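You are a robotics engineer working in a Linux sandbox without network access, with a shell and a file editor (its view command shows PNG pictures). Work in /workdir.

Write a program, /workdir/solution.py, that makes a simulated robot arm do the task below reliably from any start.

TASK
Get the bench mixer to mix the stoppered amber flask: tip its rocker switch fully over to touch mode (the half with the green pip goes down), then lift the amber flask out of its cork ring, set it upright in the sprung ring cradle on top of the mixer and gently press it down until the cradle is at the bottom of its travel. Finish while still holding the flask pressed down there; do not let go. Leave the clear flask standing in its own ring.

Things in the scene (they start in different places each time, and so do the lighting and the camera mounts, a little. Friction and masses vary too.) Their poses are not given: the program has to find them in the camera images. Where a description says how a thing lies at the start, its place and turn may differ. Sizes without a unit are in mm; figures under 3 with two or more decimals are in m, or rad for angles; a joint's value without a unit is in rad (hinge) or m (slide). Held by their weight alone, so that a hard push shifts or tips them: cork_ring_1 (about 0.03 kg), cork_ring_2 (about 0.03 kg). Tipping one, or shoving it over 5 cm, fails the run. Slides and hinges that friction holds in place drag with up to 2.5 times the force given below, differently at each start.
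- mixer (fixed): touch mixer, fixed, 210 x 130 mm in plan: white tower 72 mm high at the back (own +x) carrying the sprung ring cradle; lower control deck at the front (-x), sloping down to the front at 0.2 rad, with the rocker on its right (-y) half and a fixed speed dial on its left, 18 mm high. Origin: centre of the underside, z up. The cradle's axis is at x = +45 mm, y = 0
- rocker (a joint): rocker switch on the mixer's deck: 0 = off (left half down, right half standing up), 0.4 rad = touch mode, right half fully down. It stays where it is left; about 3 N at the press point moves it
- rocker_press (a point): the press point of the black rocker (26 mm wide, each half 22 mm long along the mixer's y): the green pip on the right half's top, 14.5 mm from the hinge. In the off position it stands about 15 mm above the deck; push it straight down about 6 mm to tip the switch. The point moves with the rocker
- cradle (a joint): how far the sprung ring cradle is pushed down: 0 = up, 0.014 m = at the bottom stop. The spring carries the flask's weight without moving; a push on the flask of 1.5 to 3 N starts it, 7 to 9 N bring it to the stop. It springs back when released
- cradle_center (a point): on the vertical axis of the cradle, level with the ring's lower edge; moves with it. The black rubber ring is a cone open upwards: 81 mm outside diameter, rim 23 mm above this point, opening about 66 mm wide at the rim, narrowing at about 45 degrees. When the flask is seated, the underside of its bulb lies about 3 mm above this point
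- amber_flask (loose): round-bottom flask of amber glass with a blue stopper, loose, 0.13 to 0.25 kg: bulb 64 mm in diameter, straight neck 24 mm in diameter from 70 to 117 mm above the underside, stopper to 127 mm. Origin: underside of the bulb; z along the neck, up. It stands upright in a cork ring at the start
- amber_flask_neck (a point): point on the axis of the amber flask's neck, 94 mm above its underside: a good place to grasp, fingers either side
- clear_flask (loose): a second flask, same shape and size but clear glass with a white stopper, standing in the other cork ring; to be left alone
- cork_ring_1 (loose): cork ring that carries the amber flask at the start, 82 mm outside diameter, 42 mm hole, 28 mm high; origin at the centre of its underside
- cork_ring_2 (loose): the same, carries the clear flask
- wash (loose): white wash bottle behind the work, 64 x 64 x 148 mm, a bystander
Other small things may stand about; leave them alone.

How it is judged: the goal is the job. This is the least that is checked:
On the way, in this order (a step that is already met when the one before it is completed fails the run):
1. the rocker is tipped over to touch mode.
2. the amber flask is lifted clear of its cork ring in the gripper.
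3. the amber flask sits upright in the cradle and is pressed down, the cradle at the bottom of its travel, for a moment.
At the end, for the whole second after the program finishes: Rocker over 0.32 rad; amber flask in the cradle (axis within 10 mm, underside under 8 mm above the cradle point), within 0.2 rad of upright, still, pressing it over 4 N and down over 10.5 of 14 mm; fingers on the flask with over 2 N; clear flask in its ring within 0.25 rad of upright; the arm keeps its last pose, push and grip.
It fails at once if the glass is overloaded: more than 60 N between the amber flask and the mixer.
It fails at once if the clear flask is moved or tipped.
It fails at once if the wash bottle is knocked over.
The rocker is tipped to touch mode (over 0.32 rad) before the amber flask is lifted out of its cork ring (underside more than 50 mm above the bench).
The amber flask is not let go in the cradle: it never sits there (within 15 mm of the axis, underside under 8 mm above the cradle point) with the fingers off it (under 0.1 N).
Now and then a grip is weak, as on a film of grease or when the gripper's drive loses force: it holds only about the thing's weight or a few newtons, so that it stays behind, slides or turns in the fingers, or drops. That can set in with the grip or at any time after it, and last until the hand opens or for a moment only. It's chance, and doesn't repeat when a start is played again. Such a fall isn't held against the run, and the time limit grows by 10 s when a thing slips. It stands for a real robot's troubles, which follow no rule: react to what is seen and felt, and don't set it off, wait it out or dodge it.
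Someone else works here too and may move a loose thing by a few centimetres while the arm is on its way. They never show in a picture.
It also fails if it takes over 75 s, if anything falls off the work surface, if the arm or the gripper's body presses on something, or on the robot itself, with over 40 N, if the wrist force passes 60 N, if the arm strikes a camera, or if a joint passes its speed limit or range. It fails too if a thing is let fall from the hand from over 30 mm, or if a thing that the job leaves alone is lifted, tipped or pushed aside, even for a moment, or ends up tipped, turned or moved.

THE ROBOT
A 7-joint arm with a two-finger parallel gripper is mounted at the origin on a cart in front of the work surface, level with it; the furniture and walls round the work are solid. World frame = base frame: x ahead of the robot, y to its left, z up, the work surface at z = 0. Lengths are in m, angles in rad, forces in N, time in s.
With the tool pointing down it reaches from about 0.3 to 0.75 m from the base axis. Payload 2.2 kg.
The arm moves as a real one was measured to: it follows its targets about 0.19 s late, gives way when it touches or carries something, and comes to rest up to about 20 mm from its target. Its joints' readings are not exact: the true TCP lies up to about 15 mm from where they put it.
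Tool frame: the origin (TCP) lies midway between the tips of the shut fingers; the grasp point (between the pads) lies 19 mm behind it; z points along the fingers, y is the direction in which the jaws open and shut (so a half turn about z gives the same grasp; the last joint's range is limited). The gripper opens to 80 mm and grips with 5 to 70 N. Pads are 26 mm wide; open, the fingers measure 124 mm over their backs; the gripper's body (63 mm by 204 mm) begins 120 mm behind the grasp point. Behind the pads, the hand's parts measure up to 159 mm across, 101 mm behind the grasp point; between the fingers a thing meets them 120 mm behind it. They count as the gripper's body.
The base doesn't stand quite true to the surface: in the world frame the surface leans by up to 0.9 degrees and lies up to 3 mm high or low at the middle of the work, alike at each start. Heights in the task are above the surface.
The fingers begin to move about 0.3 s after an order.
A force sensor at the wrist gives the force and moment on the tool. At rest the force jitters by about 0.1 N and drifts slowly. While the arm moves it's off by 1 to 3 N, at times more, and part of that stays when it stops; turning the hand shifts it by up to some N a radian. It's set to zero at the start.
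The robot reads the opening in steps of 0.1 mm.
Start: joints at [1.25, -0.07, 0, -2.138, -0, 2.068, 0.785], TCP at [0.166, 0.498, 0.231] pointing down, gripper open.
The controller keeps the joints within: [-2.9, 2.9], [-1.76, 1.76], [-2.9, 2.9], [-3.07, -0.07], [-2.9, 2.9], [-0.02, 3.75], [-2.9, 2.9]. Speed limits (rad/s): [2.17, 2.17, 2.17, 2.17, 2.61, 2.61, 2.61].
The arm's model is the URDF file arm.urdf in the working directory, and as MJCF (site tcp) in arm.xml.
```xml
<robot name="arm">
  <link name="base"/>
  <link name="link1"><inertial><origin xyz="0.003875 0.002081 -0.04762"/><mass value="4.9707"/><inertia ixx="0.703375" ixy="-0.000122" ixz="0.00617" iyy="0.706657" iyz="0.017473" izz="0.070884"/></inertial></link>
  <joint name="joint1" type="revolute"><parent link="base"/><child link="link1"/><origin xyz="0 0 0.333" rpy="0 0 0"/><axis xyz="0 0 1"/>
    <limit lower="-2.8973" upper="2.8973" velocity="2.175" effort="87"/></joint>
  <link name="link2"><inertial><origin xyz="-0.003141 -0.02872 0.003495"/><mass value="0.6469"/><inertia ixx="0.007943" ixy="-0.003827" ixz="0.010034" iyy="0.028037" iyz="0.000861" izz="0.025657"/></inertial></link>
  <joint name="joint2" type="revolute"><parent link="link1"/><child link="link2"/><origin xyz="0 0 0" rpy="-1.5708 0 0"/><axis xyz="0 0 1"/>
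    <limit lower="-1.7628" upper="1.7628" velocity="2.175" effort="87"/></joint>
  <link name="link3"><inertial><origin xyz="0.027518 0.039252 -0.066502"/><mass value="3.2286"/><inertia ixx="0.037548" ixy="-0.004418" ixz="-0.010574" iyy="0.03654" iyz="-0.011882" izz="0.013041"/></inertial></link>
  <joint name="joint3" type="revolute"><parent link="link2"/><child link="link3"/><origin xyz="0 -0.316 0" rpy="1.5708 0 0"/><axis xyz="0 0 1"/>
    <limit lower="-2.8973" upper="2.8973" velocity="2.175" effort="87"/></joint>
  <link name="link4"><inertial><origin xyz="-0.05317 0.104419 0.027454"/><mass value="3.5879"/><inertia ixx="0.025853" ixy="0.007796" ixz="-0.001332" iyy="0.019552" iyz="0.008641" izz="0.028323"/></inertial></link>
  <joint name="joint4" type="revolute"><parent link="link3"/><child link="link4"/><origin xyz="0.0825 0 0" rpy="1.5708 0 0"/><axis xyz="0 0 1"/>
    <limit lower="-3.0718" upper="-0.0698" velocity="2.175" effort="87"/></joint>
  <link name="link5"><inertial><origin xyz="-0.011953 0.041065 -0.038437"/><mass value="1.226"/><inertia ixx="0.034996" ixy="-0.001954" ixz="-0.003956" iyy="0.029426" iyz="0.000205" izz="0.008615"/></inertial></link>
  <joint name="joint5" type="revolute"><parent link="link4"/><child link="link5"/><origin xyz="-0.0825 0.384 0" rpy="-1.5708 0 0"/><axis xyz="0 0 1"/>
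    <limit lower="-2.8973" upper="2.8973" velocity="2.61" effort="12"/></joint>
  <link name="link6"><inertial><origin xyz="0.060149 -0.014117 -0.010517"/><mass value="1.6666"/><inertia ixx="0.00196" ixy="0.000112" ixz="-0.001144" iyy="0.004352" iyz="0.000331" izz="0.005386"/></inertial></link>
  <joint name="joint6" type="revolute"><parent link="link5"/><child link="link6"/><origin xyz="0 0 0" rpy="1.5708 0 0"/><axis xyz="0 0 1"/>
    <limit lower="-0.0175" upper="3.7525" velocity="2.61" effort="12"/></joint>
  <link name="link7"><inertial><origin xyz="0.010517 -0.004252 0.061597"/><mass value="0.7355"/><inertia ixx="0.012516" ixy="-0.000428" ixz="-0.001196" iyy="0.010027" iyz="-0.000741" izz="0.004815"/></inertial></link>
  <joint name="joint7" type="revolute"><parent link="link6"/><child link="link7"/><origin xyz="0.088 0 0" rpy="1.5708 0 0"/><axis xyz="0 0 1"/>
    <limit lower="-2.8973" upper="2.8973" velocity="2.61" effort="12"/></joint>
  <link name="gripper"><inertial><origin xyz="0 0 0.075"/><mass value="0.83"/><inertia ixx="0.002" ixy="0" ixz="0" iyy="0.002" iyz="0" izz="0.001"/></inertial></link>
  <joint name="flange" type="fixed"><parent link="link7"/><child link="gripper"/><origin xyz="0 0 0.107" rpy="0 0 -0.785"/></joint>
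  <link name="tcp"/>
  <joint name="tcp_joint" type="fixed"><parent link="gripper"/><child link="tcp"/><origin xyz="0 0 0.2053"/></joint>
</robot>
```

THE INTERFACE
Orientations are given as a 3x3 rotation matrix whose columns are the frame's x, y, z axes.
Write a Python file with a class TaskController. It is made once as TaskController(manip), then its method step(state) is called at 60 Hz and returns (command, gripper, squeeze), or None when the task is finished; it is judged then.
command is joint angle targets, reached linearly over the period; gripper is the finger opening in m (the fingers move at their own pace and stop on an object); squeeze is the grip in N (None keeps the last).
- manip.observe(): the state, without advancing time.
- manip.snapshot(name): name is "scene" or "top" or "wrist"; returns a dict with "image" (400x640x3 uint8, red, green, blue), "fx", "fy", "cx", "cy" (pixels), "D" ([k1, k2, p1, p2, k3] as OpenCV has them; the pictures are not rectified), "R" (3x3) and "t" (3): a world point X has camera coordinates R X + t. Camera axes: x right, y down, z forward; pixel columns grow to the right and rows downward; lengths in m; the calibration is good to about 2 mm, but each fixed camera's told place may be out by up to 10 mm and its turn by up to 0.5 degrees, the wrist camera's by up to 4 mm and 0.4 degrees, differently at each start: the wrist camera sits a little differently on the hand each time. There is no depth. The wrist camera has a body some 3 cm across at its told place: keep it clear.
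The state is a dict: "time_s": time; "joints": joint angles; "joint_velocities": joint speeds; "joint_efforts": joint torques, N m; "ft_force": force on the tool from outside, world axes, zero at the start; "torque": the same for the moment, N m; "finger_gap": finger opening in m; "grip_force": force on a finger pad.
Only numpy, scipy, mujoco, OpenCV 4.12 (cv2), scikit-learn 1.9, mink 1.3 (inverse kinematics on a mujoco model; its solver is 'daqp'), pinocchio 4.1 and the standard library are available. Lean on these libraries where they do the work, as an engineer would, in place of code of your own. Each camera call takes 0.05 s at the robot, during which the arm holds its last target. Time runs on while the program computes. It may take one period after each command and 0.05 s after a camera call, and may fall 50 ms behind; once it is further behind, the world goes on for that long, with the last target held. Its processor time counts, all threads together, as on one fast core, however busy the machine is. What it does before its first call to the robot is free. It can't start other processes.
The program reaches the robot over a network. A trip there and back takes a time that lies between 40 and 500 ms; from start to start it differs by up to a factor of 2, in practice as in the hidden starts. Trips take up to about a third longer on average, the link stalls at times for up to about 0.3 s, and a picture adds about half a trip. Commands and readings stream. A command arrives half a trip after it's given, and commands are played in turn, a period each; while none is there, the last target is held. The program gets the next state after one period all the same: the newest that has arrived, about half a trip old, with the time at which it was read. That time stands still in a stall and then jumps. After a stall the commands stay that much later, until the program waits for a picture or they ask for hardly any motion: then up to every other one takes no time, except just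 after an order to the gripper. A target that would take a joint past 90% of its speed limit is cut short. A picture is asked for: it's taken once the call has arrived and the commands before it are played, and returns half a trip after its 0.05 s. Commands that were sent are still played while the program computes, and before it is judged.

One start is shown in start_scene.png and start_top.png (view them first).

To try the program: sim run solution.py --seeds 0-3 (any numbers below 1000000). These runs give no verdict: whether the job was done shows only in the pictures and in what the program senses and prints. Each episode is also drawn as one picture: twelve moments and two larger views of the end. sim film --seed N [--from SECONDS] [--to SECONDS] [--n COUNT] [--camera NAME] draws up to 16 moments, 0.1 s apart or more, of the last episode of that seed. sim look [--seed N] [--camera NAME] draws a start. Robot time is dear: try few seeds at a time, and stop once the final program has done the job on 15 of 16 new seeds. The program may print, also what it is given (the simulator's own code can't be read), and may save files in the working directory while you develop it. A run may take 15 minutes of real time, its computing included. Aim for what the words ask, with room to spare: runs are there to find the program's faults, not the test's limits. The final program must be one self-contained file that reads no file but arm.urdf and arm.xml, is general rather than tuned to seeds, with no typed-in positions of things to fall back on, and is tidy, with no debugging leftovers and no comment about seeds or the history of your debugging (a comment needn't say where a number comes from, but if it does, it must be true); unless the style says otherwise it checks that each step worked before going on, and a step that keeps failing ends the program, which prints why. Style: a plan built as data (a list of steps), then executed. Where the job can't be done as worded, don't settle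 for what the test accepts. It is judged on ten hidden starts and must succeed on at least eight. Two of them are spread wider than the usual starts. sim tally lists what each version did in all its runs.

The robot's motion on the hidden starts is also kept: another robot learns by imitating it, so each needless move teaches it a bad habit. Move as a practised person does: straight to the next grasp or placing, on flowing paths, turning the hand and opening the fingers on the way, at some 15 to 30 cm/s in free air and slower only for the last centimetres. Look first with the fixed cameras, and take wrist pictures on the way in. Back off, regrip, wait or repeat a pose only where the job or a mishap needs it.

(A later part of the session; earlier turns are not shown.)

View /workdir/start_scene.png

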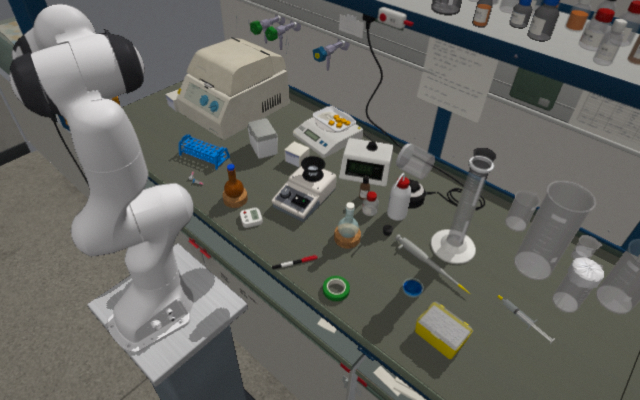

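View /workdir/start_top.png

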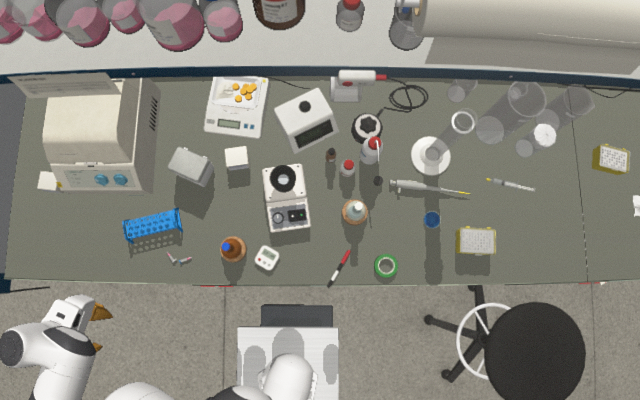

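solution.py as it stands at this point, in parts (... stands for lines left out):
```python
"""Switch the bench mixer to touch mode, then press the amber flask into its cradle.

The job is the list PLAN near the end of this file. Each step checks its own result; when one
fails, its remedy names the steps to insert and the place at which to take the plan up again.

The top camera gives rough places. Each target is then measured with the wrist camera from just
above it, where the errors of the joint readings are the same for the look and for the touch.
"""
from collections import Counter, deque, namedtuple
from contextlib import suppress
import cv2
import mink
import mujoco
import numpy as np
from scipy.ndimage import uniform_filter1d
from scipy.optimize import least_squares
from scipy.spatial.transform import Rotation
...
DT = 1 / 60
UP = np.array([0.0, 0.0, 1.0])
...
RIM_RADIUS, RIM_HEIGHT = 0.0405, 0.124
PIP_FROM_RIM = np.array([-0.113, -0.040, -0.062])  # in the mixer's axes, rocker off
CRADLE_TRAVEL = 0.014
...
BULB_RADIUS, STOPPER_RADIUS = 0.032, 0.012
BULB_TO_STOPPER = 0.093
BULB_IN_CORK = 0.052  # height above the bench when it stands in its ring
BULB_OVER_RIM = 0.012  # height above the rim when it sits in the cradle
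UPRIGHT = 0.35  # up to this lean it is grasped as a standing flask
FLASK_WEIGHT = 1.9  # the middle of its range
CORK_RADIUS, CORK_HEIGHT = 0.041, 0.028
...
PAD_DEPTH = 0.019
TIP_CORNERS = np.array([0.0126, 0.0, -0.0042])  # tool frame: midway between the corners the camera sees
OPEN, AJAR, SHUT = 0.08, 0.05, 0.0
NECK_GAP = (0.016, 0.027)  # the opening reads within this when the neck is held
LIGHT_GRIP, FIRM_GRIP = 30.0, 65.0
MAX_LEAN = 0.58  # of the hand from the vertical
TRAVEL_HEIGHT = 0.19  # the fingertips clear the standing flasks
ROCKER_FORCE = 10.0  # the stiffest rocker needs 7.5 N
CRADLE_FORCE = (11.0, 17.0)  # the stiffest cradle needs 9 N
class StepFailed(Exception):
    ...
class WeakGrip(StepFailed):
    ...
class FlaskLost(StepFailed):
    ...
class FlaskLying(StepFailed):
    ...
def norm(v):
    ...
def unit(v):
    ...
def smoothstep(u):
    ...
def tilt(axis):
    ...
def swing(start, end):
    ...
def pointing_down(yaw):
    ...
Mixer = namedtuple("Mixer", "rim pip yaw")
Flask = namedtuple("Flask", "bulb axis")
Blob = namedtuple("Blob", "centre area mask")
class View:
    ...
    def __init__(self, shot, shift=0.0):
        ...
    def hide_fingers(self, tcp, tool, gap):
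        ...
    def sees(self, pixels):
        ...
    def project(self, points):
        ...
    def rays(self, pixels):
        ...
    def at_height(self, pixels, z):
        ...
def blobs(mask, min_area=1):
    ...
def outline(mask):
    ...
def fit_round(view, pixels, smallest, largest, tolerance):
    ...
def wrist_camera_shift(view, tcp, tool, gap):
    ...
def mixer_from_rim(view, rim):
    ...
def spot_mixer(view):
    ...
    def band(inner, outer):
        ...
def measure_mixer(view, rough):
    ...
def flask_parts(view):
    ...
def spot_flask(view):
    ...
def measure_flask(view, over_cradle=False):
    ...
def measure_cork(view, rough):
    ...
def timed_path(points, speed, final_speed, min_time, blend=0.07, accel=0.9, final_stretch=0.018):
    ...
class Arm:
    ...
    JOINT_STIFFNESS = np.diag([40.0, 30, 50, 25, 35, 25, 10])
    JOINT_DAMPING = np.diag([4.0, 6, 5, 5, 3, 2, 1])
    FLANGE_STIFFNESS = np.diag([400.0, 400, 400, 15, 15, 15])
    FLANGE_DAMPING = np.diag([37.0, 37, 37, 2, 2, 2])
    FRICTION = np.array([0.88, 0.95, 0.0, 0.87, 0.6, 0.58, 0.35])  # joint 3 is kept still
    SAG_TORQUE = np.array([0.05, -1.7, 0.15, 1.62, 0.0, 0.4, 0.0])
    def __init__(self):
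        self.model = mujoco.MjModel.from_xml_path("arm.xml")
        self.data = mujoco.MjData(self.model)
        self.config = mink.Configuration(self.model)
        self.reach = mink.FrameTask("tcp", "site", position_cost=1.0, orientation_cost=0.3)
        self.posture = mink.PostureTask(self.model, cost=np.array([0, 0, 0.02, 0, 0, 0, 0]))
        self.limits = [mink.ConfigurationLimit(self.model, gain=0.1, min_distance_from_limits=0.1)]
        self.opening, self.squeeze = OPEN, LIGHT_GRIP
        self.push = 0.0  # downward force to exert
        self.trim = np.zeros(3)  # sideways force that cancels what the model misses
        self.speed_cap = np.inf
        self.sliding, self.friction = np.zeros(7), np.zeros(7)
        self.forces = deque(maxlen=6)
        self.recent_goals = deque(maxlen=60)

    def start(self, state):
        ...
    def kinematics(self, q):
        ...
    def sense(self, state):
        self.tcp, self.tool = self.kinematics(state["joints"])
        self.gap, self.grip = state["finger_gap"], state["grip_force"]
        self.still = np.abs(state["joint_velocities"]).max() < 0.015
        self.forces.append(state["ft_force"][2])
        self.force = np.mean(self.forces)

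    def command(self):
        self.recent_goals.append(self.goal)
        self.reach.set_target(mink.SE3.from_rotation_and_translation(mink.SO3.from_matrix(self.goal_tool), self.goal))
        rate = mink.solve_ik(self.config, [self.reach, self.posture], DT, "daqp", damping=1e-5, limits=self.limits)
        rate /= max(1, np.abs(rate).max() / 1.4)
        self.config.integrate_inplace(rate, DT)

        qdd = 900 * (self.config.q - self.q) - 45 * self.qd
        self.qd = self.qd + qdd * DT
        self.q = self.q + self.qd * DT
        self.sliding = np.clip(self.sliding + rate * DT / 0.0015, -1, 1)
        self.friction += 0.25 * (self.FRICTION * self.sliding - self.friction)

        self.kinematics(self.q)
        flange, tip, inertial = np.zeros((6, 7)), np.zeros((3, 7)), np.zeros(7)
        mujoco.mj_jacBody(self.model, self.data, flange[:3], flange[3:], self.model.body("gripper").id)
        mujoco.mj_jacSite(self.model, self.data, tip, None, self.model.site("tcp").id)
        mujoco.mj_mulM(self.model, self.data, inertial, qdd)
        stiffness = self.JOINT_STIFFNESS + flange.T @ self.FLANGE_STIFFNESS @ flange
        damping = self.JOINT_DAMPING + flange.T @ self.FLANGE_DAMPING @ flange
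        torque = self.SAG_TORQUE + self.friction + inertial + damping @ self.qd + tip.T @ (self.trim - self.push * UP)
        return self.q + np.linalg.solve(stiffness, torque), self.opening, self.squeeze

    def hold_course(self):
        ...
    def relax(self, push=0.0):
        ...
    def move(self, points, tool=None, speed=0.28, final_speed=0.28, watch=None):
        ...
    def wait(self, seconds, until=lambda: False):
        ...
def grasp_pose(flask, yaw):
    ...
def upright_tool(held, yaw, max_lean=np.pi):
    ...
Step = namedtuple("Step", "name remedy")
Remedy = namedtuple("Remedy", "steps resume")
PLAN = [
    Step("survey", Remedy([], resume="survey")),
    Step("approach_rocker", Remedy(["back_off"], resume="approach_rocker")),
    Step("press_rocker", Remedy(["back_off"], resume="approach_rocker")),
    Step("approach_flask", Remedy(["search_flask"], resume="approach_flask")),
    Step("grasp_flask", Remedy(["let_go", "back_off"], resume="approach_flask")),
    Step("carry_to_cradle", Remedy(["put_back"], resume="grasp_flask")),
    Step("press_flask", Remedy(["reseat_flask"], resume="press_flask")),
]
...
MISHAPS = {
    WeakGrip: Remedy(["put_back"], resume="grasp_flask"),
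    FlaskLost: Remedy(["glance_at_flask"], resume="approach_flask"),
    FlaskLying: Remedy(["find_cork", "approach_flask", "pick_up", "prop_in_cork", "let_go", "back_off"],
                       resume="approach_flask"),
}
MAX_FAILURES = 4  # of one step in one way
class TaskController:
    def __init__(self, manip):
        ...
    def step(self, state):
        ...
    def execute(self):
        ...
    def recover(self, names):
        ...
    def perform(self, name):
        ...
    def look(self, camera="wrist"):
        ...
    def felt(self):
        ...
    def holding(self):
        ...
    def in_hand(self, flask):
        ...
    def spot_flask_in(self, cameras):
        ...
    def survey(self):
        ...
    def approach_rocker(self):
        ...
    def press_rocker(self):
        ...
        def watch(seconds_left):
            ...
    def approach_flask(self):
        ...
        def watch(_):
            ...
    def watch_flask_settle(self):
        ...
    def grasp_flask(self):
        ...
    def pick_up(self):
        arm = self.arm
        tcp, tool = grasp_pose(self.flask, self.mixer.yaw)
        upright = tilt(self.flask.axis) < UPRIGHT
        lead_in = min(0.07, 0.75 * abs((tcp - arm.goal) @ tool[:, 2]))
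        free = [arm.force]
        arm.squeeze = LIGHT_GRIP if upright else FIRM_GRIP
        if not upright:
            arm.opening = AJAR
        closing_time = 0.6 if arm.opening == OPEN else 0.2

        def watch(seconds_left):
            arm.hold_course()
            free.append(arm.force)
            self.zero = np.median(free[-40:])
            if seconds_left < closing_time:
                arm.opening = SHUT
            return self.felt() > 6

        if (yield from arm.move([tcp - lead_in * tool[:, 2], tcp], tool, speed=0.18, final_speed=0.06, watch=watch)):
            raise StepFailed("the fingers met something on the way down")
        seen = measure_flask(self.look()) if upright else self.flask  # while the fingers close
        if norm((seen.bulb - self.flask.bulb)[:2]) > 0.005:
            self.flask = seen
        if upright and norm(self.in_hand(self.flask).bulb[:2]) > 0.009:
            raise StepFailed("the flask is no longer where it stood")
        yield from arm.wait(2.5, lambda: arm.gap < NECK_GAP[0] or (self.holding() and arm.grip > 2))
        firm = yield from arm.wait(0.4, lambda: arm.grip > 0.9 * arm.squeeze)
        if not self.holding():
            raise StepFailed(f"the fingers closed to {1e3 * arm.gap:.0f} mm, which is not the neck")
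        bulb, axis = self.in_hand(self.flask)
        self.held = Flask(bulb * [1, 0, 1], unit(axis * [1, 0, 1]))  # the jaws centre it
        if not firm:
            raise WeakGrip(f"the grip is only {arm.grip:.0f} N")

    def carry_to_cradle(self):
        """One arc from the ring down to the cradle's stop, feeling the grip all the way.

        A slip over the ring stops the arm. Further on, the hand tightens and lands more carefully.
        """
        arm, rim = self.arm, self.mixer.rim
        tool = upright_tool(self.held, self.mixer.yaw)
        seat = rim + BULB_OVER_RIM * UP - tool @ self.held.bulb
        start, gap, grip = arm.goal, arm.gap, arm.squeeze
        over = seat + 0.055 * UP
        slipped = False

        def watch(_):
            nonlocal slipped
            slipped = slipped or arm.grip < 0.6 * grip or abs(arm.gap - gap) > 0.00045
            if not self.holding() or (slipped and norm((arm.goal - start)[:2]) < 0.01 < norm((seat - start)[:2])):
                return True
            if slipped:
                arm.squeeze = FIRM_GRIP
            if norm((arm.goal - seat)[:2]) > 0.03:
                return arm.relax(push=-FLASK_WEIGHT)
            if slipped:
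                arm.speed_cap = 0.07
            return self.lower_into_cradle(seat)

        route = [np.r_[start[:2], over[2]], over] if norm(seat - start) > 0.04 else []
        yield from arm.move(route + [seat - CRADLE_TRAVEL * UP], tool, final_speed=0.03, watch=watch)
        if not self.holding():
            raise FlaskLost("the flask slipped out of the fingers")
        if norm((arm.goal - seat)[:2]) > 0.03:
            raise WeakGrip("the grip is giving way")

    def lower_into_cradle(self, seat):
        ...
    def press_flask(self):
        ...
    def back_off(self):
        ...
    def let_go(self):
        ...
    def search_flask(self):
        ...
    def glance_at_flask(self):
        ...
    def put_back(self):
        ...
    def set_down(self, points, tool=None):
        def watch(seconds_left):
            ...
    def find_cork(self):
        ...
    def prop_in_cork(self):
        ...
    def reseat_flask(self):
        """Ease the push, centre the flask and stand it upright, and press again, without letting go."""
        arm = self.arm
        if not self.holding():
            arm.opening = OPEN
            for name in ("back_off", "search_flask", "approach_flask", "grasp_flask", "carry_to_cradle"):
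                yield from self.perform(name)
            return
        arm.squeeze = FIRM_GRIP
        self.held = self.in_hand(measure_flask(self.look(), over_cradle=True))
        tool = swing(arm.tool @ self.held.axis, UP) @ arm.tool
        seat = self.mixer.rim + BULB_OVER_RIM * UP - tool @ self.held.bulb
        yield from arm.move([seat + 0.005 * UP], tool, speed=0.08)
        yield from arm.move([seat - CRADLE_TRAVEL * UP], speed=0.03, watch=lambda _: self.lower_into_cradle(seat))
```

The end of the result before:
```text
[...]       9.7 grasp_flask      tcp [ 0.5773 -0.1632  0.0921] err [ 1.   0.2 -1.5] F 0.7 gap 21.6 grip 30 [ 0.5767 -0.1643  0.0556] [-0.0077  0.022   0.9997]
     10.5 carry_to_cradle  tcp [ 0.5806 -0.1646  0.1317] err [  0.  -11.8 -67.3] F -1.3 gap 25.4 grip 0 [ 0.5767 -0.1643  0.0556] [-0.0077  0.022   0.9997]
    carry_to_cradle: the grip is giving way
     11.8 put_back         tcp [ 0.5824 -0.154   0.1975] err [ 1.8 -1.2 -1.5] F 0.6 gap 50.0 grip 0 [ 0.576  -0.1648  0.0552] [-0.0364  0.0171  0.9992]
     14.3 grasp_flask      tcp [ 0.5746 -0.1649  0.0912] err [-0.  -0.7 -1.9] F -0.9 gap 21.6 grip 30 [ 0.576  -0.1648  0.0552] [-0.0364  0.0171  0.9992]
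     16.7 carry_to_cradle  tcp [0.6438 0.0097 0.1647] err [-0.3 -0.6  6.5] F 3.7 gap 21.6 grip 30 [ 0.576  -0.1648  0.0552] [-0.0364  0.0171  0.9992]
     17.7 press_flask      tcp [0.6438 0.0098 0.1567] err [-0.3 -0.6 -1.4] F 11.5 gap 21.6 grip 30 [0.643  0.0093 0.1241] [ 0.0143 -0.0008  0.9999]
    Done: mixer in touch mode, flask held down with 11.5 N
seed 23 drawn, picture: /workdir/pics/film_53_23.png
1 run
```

```bash
cd /workdir; python - <<'E'
s=open('solution.py').read()
a=s.index('''        if not self.holding():
            arm.opening = OPEN
            for name in''');b=s.index("        arm.squeeze = FIRM_GRIP\n        self.held = self.in_hand")
s=s[:a]+s[b:]
s=s.replace('''        self.speed_cap = np.inf
''','''        self.speed_cap = np.inf  # slows the move that is under way
''').replace('''        self.force = np.mean(self.forces)
''','''        self.force = np.mean(self.forces)  # upwards on the hand
''').replace('''        qdd = 900 *''','''        # A second-order filter smooths the joint path and gives its speed and acceleration.
        qdd = 900 *''').replace("The job is the list PLAN near the end of this file.","The job is the list PLAN in the last part of this file.").replace(" Each step checks its own result; when one\nfails, its"," Each step checks its own result; when one\nfails, its")
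open('solution.py','w').write(s)
E
sed -n '/^class TaskController/,$p' solution.py; awk 'length>120' solution.py; sim run solution.py --seeds 100-115 | tee final.txt | grep -v "printed:"
```

```text
class TaskController:
    def __init__(self, manip):
        self.manip = manip
        self.arm = Arm()
        self.running = None
        self.camera_shift = np.zeros(3)
        self.mixer = self.flask = None
        self.held = None  # the flask in the tool frame
        self.cork = None  # where the bulb sits in the amber flask's ring
        self.zero = 0.0  # the force reading with the hand free and empty

    def step(self, state):
        if self.running is None:
            self.arm.start(state)
            self.running = self.execute()
        self.arm.sense(state)
        try:
            next(self.running)
        except StopIteration:
            return None
        return self.arm.command()

    def execute(self):
        names = [step.name for step in PLAN]
        failures = Counter()
        index = 0
        while index < len(PLAN):
            try:
                yield from self.perform(names[index])
                index += 1
            except StepFailed as why:
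                step, kind = PLAN[index], type(why)
                failures[step.name, kind] += 1
                if failures[step.name, kind] == MAX_FAILURES:
                    print(f"Giving up: {step.name} failed {MAX_FAILURES} times: {why}")
                    return
                print(f"{step.name}: {why}")
                remedy = MISHAPS.get(kind, step.remedy)
                yield from self.recover(remedy.steps)
                index = names.index(remedy.resume)
        print(f"Done: mixer in touch mode, flask held down with {self.arm.force - self.zero:.1f} N")

    def recover(self, names):
        for name in names:
            try:
                yield from self.perform(name)
            except StepFailed as why:
                print(f"{name}: {why}")
                return

    def perform(self, name):
        yield from getattr(self, name)() or ()

    # Senses

    def look(self, camera="wrist"):
        arm = self.arm
        shot = self.manip.snapshot(camera)
        arm.sense(self.manip.observe())
        if camera != "wrist":
            return View(shot)
        view = View(shot, self.camera_shift)
        view.hide_fingers(arm.tcp, arm.tool, arm.gap)
        return view

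    def felt(self):
        return self.arm.force - self.zero

    def holding(self):
        return self.arm.opening == SHUT and NECK_GAP[0] < self.arm.gap < NECK_GAP[1]

    def in_hand(self, flask):
        return Flask((flask.bulb - self.arm.tcp) @ self.arm.tool, flask.axis @ self.arm.tool)

    def spot_flask_in(self, cameras):
        for camera in cameras:
            with suppress(StepFailed):
                return spot_flask(self.look(camera))
        raise StepFailed("no camera sees the amber flask")

    # Steps of the plan

    def survey(self):
        top = self.look("top")
        self.mixer = spot_mixer(top)
        try:
            self.flask = spot_flask(top)
        except StepFailed:
            self.flask = self.spot_flask_in(["scene"])
        self.camera_shift = wrist_camera_shift(self.look(), self.arm.tcp, self.arm.tool, self.arm.gap)

    def approach_rocker(self):
        tool = pointing_down(self.mixer.yaw)
        self.arm.opening = SHUT
        yield from self.arm.move([np.r_[self.mixer.pip[:2], TRAVEL_HEIGHT - 0.01] + 0.025 * tool[:, 0]], tool)
        self.mixer = measure_mixer(self.look(), self.mixer)

    def press_rocker(self):
        """The flat tips meet the rocker's raised corner 6 mm above the pip, and end at the pip's height."""
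        arm, pip = self.arm, self.mixer.pip
        tool = pointing_down(self.mixer.yaw)
        spot = pip - 0.003 * tool[:, 0]
        free = [arm.force]

        def watch(seconds_left):
            if arm.tcp[2] > pip[2] + 0.012:
                arm.hold_course()
                free.append(arm.force)
                self.zero = np.median(free)
            arm.push = 3 * max(0, 1 - seconds_left / 0.2)
            return self.felt() > ROCKER_FORCE

        yield from arm.move([spot + 0.05 * UP, spot - 0.002 * UP], tool, speed=0.2, final_speed=0.035, watch=watch)
        firm = 0
        for _ in range(round(3 / DT)):
            if arm.push < ROCKER_FORCE:
                arm.push += 20 * DT
            elif self.felt() < ROCKER_FORCE:
                arm.push += 3 * DT
            firm = firm + 1 if self.felt() > ROCKER_FORCE and arm.still else 0
            if firm == 3:
                break
            yield
        else:
            raise StepFailed("the fingers met no firm stop")
        along, across, height = (arm.tcp - pip) @ tool * [1, 1, -1]
        if abs(along) > 0.009 or abs(across) > 0.006 or not -0.005 < height < 0.0035:
            raise StepFailed(f"the fingers stopped {np.round(1e3 * (arm.tcp - pip))} mm from a tipped rocker")

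    def approach_flask(self):
        arm = self.arm
        bulb, axis = self.flask
        tool = pointing_down(self.mixer.yaw)
        above = bulb + 0.04 * axis - 0.02 * tool[:, 0]
        above[2] = max(TRAVEL_HEIGHT, bulb[2] + BULB_TO_STOPPER + 0.04)

        def watch(_):
            arm.relax()
            if arm.push < 1:
                arm.opening = OPEN

        if self.holding():
            yield from self.let_go()
        yield from arm.move([np.r_[arm.goal[:2], max(above[2], arm.goal[2])], above], tool, watch=watch)
        self.flask = measure_flask(self.look())
        if self.cork is None:
            self.cork = self.flask.bulb
        if self.flask.bulb[2] < self.cork[2] - 0.01:
            self.watch_flask_settle()

    def watch_flask_settle(self):
        for _ in range(10):
            before, self.flask = self.flask, measure_flask(self.look())
            if norm(self.flask.bulb - before.bulb) < 0.003 and norm(self.flask.axis - before.axis) < 0.03:
                return
        raise StepFailed("the flask keeps rolling")

    def grasp_flask(self):
        if tilt(self.flask.axis) > 2 * MAX_LEAN:
            raise FlaskLying("the flask is lying down")
        yield from self.pick_up()

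    def pick_up(self):
        arm = self.arm
        tcp, tool = grasp_pose(self.flask, self.mixer.yaw)
        upright = tilt(self.flask.axis) < UPRIGHT
        lead_in = min(0.07, 0.75 * abs((tcp - arm.goal) @ tool[:, 2]))
        free = [arm.force]
        arm.squeeze = LIGHT_GRIP if upright else FIRM_GRIP
        if not upright:
            arm.opening = AJAR
        closing_time = 0.6 if arm.opening == OPEN else 0.2

        def watch(seconds_left):
            arm.hold_course()
            free.append(arm.force)
            self.zero = np.median(free[-40:])
            if seconds_left < closing_time:
                arm.opening = SHUT
            return self.felt() > 6

        if (yield from arm.move([tcp - lead_in * tool[:, 2], tcp], tool, speed=0.18, final_speed=0.06, watch=watch)):
            raise StepFailed("the fingers met something on the way down")
        seen = measure_flask(self.look()) if upright else self.flask  # while the fingers close
        if norm((seen.bulb - self.flask.bulb)[:2]) > 0.005:
            self.flask = seen
        if upright and norm(self.in_hand(self.flask).bulb[:2]) > 0.009:
            raise StepFailed("the flask is no longer where it stood")
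        yield from arm.wait(2.5, lambda: arm.gap < NECK_GAP[0] or (self.holding() and arm.grip > 2))
        firm = yield from arm.wait(0.4, lambda: arm.grip > 0.9 * arm.squeeze)
        if not self.holding():
            raise StepFailed(f"the fingers closed to {1e3 * arm.gap:.0f} mm, which is not the neck")
        bulb, axis = self.in_hand(self.flask)
        self.held = Flask(bulb * [1, 0, 1], unit(axis * [1, 0, 1]))  # the jaws centre it
        if not firm:
            raise WeakGrip(f"the grip is only {arm.grip:.0f} N")

    def carry_to_cradle(self):
        """One arc from the ring down to the cradle's stop, feeling the grip all the way.

        A slip over the ring stops the arm. Further on, the hand tightens and lands more carefully.
        """
        arm, rim = self.arm, self.mixer.rim
        tool = upright_tool(self.held, self.mixer.yaw)
        seat = rim + BULB_OVER_RIM * UP - tool @ self.held.bulb
        start, gap, grip = arm.goal, arm.gap, arm.squeeze
        over = seat + 0.055 * UP
        slipped = False

        def watch(_):
            nonlocal slipped
            slipped = slipped or arm.grip < 0.6 * grip or abs(arm.gap - gap) > 0.00045
            if not self.holding() or (slipped and norm((arm.goal - start)[:2]) < 0.01 < norm((seat - start)[:2])):
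                return True
            if slipped:
                arm.squeeze = FIRM_GRIP
            if norm((arm.goal - seat)[:2]) > 0.03:
                return arm.relax(push=-FLASK_WEIGHT)
            if slipped:
                arm.speed_cap = 0.07
            return self.lower_into_cradle(seat)

        route = [np.r_[start[:2], over[2]], over] if norm(seat - start) > 0.04 else []
        yield from arm.move(route + [seat - CRADLE_TRAVEL * UP], tool, final_speed=0.03, watch=watch)
        if not self.holding():
            raise FlaskLost("the flask slipped out of the fingers")
        if norm((arm.goal - seat)[:2]) > 0.03:
            raise WeakGrip("the grip is giving way")

    def lower_into_cradle(self, seat):
        """Match the push to the cradle's spring. True once the cradle's stop is felt."""
        arm = self.arm
        arm.push = np.interp(seat[2] - arm.goal[2], [-0.002, 0.002, CRADLE_TRAVEL], [-FLASK_WEIGHT, 3.0, 10.5])
        return self.felt() > CRADLE_FORCE[0]

    def press_flask(self):
        arm = self.arm
        steady = 0
        for period in range(round(4 / DT)):
            pressing = CRADLE_FORCE[0] < self.felt() < CRADLE_FORCE[1]
            if period * DT > 0.3 and steady == 0:
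                arm.push = np.clip(arm.push + 1.5 * DT * (np.mean(CRADLE_FORCE) - self.felt()), -12, 18)
            steady = steady + 1 if pressing and arm.still else 0
            if steady == 10 or not self.holding():
                break
            yield
        if not self.holding():
            raise FlaskLost("the flask slipped out of the fingers")
        self.flask = measure_flask(self.look(), over_cradle=True)
        miss = self.flask.bulb - self.mixer.rim - (BULB_OVER_RIM - CRADLE_TRAVEL) * UP
        if norm(miss[:2]) > 0.008 or miss[2] > 0.009 or tilt(self.flask.axis) > 0.12:
            raise StepFailed(f"the flask is {np.round(1e3 * miss)} mm off and leans {tilt(self.flask.axis):.2f} rad")
        yield from arm.wait(0.1)
        if self.felt() < CRADLE_FORCE[0] - 1 or arm.grip < 3:
            raise StepFailed(f"the push is {self.felt():.1f} N and the grip {arm.grip:.1f} N")

    # Remedies

    def back_off(self):
        arm = self.arm
        clear = arm.goal - 0.05 * arm.goal_tool[:, 2]
        yield from arm.move([clear, np.r_[clear[:2], max(clear[2], TRAVEL_HEIGHT)]])

    def let_go(self):
        arm = self.arm
        arm.opening = max(arm.opening, AJAR)
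        if not (yield from arm.wait(2.5, lambda: arm.gap > AJAR - 0.012)):
            raise StepFailed("the fingers don't open")

    def search_flask(self):
        arm = self.arm
        yield from arm.move([np.r_[arm.goal[:2] - 0.03 * arm.goal_tool[:2, 0], TRAVEL_HEIGHT + 0.1]])
        self.flask = self.spot_flask_in(["wrist", "top", "scene"])

    def glance_at_flask(self):
        """See where the flask went. If the fingers hide it, it is first sought where it stood."""
        self.arm.opening = OPEN
        with suppress(StepFailed):
            self.flask = measure_flask(self.look())

    def put_back(self):
        """Lower the flask by as much as it has risen, and open the fingers for a fresh grip."""
        arm, stood = self.arm, self.flask.bulb
        bulb = arm.goal + arm.goal_tool @ self.held.bulb
        with suppress(StepFailed):
            bulb = measure_flask(self.look()).bulb
        if self.holding() and norm(stood - bulb) > 0.004:
            yield from self.set_down([arm.goal + stood - bulb])
        for _ in self.let_go():
            arm.relax()
            yield
        self.flask = measure_flask(self.look())
        if tilt(self.flask.axis) > UPRIGHT or norm(self.in_hand(self.flask).bulb[:2]) > 0.02:
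            yield from self.back_off()

    def set_down(self, points, tool=None):
        def watch(seconds_left):
            self.arm.relax()
            return seconds_left < 1 and self.felt() > 5

        yield from self.arm.move(points, tool, speed=0.2, final_speed=0.05, watch=watch)

    def find_cork(self):
        arm = self.arm
        tool = pointing_down(self.mixer.yaw)
        above = np.r_[self.cork[:2], TRAVEL_HEIGHT] - 0.02 * tool[:, 0]
        yield from arm.move([np.r_[arm.goal[:2], max(arm.goal[2], TRAVEL_HEIGHT)], above], tool)
        with suppress(StepFailed):  # if it is hidden, it is taken to be where it was last seen
            self.cork = measure_cork(self.look(), self.cork)

    def prop_in_cork(self):
        tool = upright_tool(self.held, self.mixer.yaw, MAX_LEAN)
        end = self.cork - tool @ self.held.bulb
        yield from self.set_down([np.r_[self.arm.goal[:2], TRAVEL_HEIGHT], np.r_[end[:2], TRAVEL_HEIGHT], end], tool)
        if not self.holding():
            raise FlaskLost("the flask slipped out of the fingers")
        self.flask = Flask(self.cork, tool @ self.held.axis)

    def reseat_flask(self):
        """Ease the push, centre the flask and stand it upright, and press again, without letting go."""
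        arm = self.arm
        arm.squeeze = FIRM_GRIP
        self.held = self.in_hand(measure_flask(self.look(), over_cradle=True))
        tool = swing(arm.tool @ self.held.axis, UP) @ arm.tool
        seat = self.mixer.rim + BULB_OVER_RIM * UP - tool @ self.held.bulb
        yield from arm.move([seat + 0.005 * UP], tool, speed=0.08)
        yield from arm.move([seat - CRADLE_TRAVEL * UP], speed=0.03, watch=lambda _: self.lower_into_cradle(seat))
seed 100: ran (14.21 s, 0.05 s of it while the program computed)
  peaks (forces smoothed over 0.04 s; joint_speed as a share of its limit): {'wrist_N': 14.25, 'joint_speed': 0.35}
    Done: mixer in touch mode, flask held down with 14.4 N
seed 101: ran (14.19 s, 0.05 s of it while the program computed)
  peaks (forces smoothed over 0.04 s; joint_speed as a share of its limit): {'wrist_N': 13.87, 'joint_speed': 0.32}
    Done: mixer in touch mode, flask held down with 13.9 N
seed 102: ran (13.79 s, 0.05 s of it while the program computed)
  peaks (forces smoothed over 0.04 s; joint_speed as a share of its limit): {'wrist_N': 13.27, 'joint_speed': 0.32}
    Done: mixer in touch mode, flask held down with 13.9 N
seed 103: ran (19.02 s, 0.05 s of it while the program computed)
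  peaks (forces smoothed over 0.04 s; joint_speed as a share of its limit): {'wrist_N': 14.91, 'joint_speed': 0.33}
    carry_to_cradle: the grip is giving way
    Done: mixer in touch mode, flask held down with 14.0 N
seed 104: ran (15.07 s, 0.05 s of it while the program computed)
  peaks (forces smoothed over 0.04 s; joint_speed as a share of its limit): {'wrist_N': 13.46, 'joint_speed': 0.32}
    Done: mixer in touch mode, flask held down with 13.0 N
seed 105: ran (14.81 s)
  peaks (forces smoothed over 0.04 s; joint_speed as a share of its limit): {'wrist_N': 15.59, 'joint_speed': 0.33}
    Done: mixer in touch mode, flask held down with 15.3 N
seed 106: ran (18.42 s)
  peaks (forces smoothed over 0.04 s; joint_speed as a share of its limit): {'wrist_N': 17.11, 'joint_speed': 0.35}
    press_rocker: the fingers stopped [-1. -1.  6.] mm from a tipped rocker
    press_rocker: the fingers stopped [-3. -1.  6.] mm from a tipped rocker
    press_rocker: the fingers stopped [-2. -1.  7.] mm from a tipped rocker
    Giving up: press_rocker failed 4 times: the fingers stopped [-3. -1.  6.] mm from a tipped rocker
seed 107: ran (15.35 s, 0.05 s of it while the program computed)
  peaks (forces smoothed over 0.04 s; joint_speed as a share of its limit): {'wrist_N': 12.84, 'joint_speed': 0.33}
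    Done: mixer in touch mode, flask held down with 12.9 N
seed 108: ran (16.41 s, 0.05 s of it while the program computed)
  peaks (forces smoothed over 0.04 s; joint_speed as a share of its limit): {'wrist_N': 13.22, 'joint_speed': 0.34}
    carry_to_cradle: the grip is giving way
    Done: mixer in touch mode, flask held down with 12.5 N
seed 109: ran (18.31 s)
  peaks (forces smoothed over 0.04 s; joint_speed as a share of its limit): {'wrist_N': 14.08, 'joint_speed': 0.32}
    carry_to_cradle: the grip is giving way
    Done: mixer in touch mode, flask held down with 13.5 N
seed 110: ran (17.07 s)
  peaks (forces smoothed over 0.04 s; joint_speed as a share of its limit): {'wrist_N': 13.23, 'joint_speed': 0.34}
    carry_to_cradle: the grip is giving way
    Done: mixer in touch mode, flask held down with 13.1 N
seed 111: ran (13.87 s)
  peaks (forces smoothed over 0.04 s; joint_speed as a share of its limit): {'wrist_N': 13.31, 'joint_speed': 0.31}
    Done: mixer in touch mode, flask held down with 14.1 N
seed 112: ran (15.13 s)
  peaks (forces smoothed over 0.04 s; joint_speed as a share of its limit): {'wrist_N': 14.22, 'joint_speed': 0.3}
    Done: mixer in touch mode, flask held down with 12.5 N
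seed 113: ran (13.38 s)
  peaks (forces smoothed over 0.04 s; joint_speed as a share of its limit): {'wrist_N': 14.31, 'joint_speed': 0.33}
    Done: mixer in touch mode, flask held down with 14.0 N
seed 114: ran (15.66 s)
  peaks (forces smoothed over 0.04 s; joint_speed as a share of its limit): {'wrist_N': 13.4, 'joint_speed': 0.35}
    Done: mixer in touch mode, flask held down with 12.6 N
seed 115: ran (15.49 s, 0.05 s of it while the program computed)
  peaks (forces smoothed over 0.04 s; joint_speed as a share of its limit): {'wrist_N': 13.52, 'joint_speed': 0.33}
    Done: mixer in touch mode, flask held down with 13.2 N
seed 100 drawn, picture: /workdir/pics/film_69_100.png
seed 101 drawn, picture: /workdir/pics/film_69_101.png
seed 102 drawn, picture: /workdir/pics/film_69_102.png
seed 103 drawn, picture: /workdir/pics/film_69_103.png
seed 104 drawn, picture: /workdir/pics/film_69_104.png
seed 105 drawn, picture: /workdir/pics/film_69_105.png
seed 106 drawn, picture: /workdir/pics/film_69_106.png
seed 107 drawn, picture: /workdir/pics/film_69_107.png
seed 108 drawn, picture: /workdir/pics/film_69_108.png
seed 109 drawn, picture: /workdir/pics/film_69_109.png
seed 110 drawn, picture: /workdir/pics/film_69_110.png
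seed 111 drawn, picture: /workdir/pics/film_69_111.png
seed 112 drawn, picture: /workdir/pics/film_69_112.png
seed 113 drawn, picture: /workdir/pics/film_69_113.png
seed 114 drawn, picture: /workdir/pics/film_69_114.png
seed 115 drawn, picture: /workdir/pics/film_69_115.png
16 run
```

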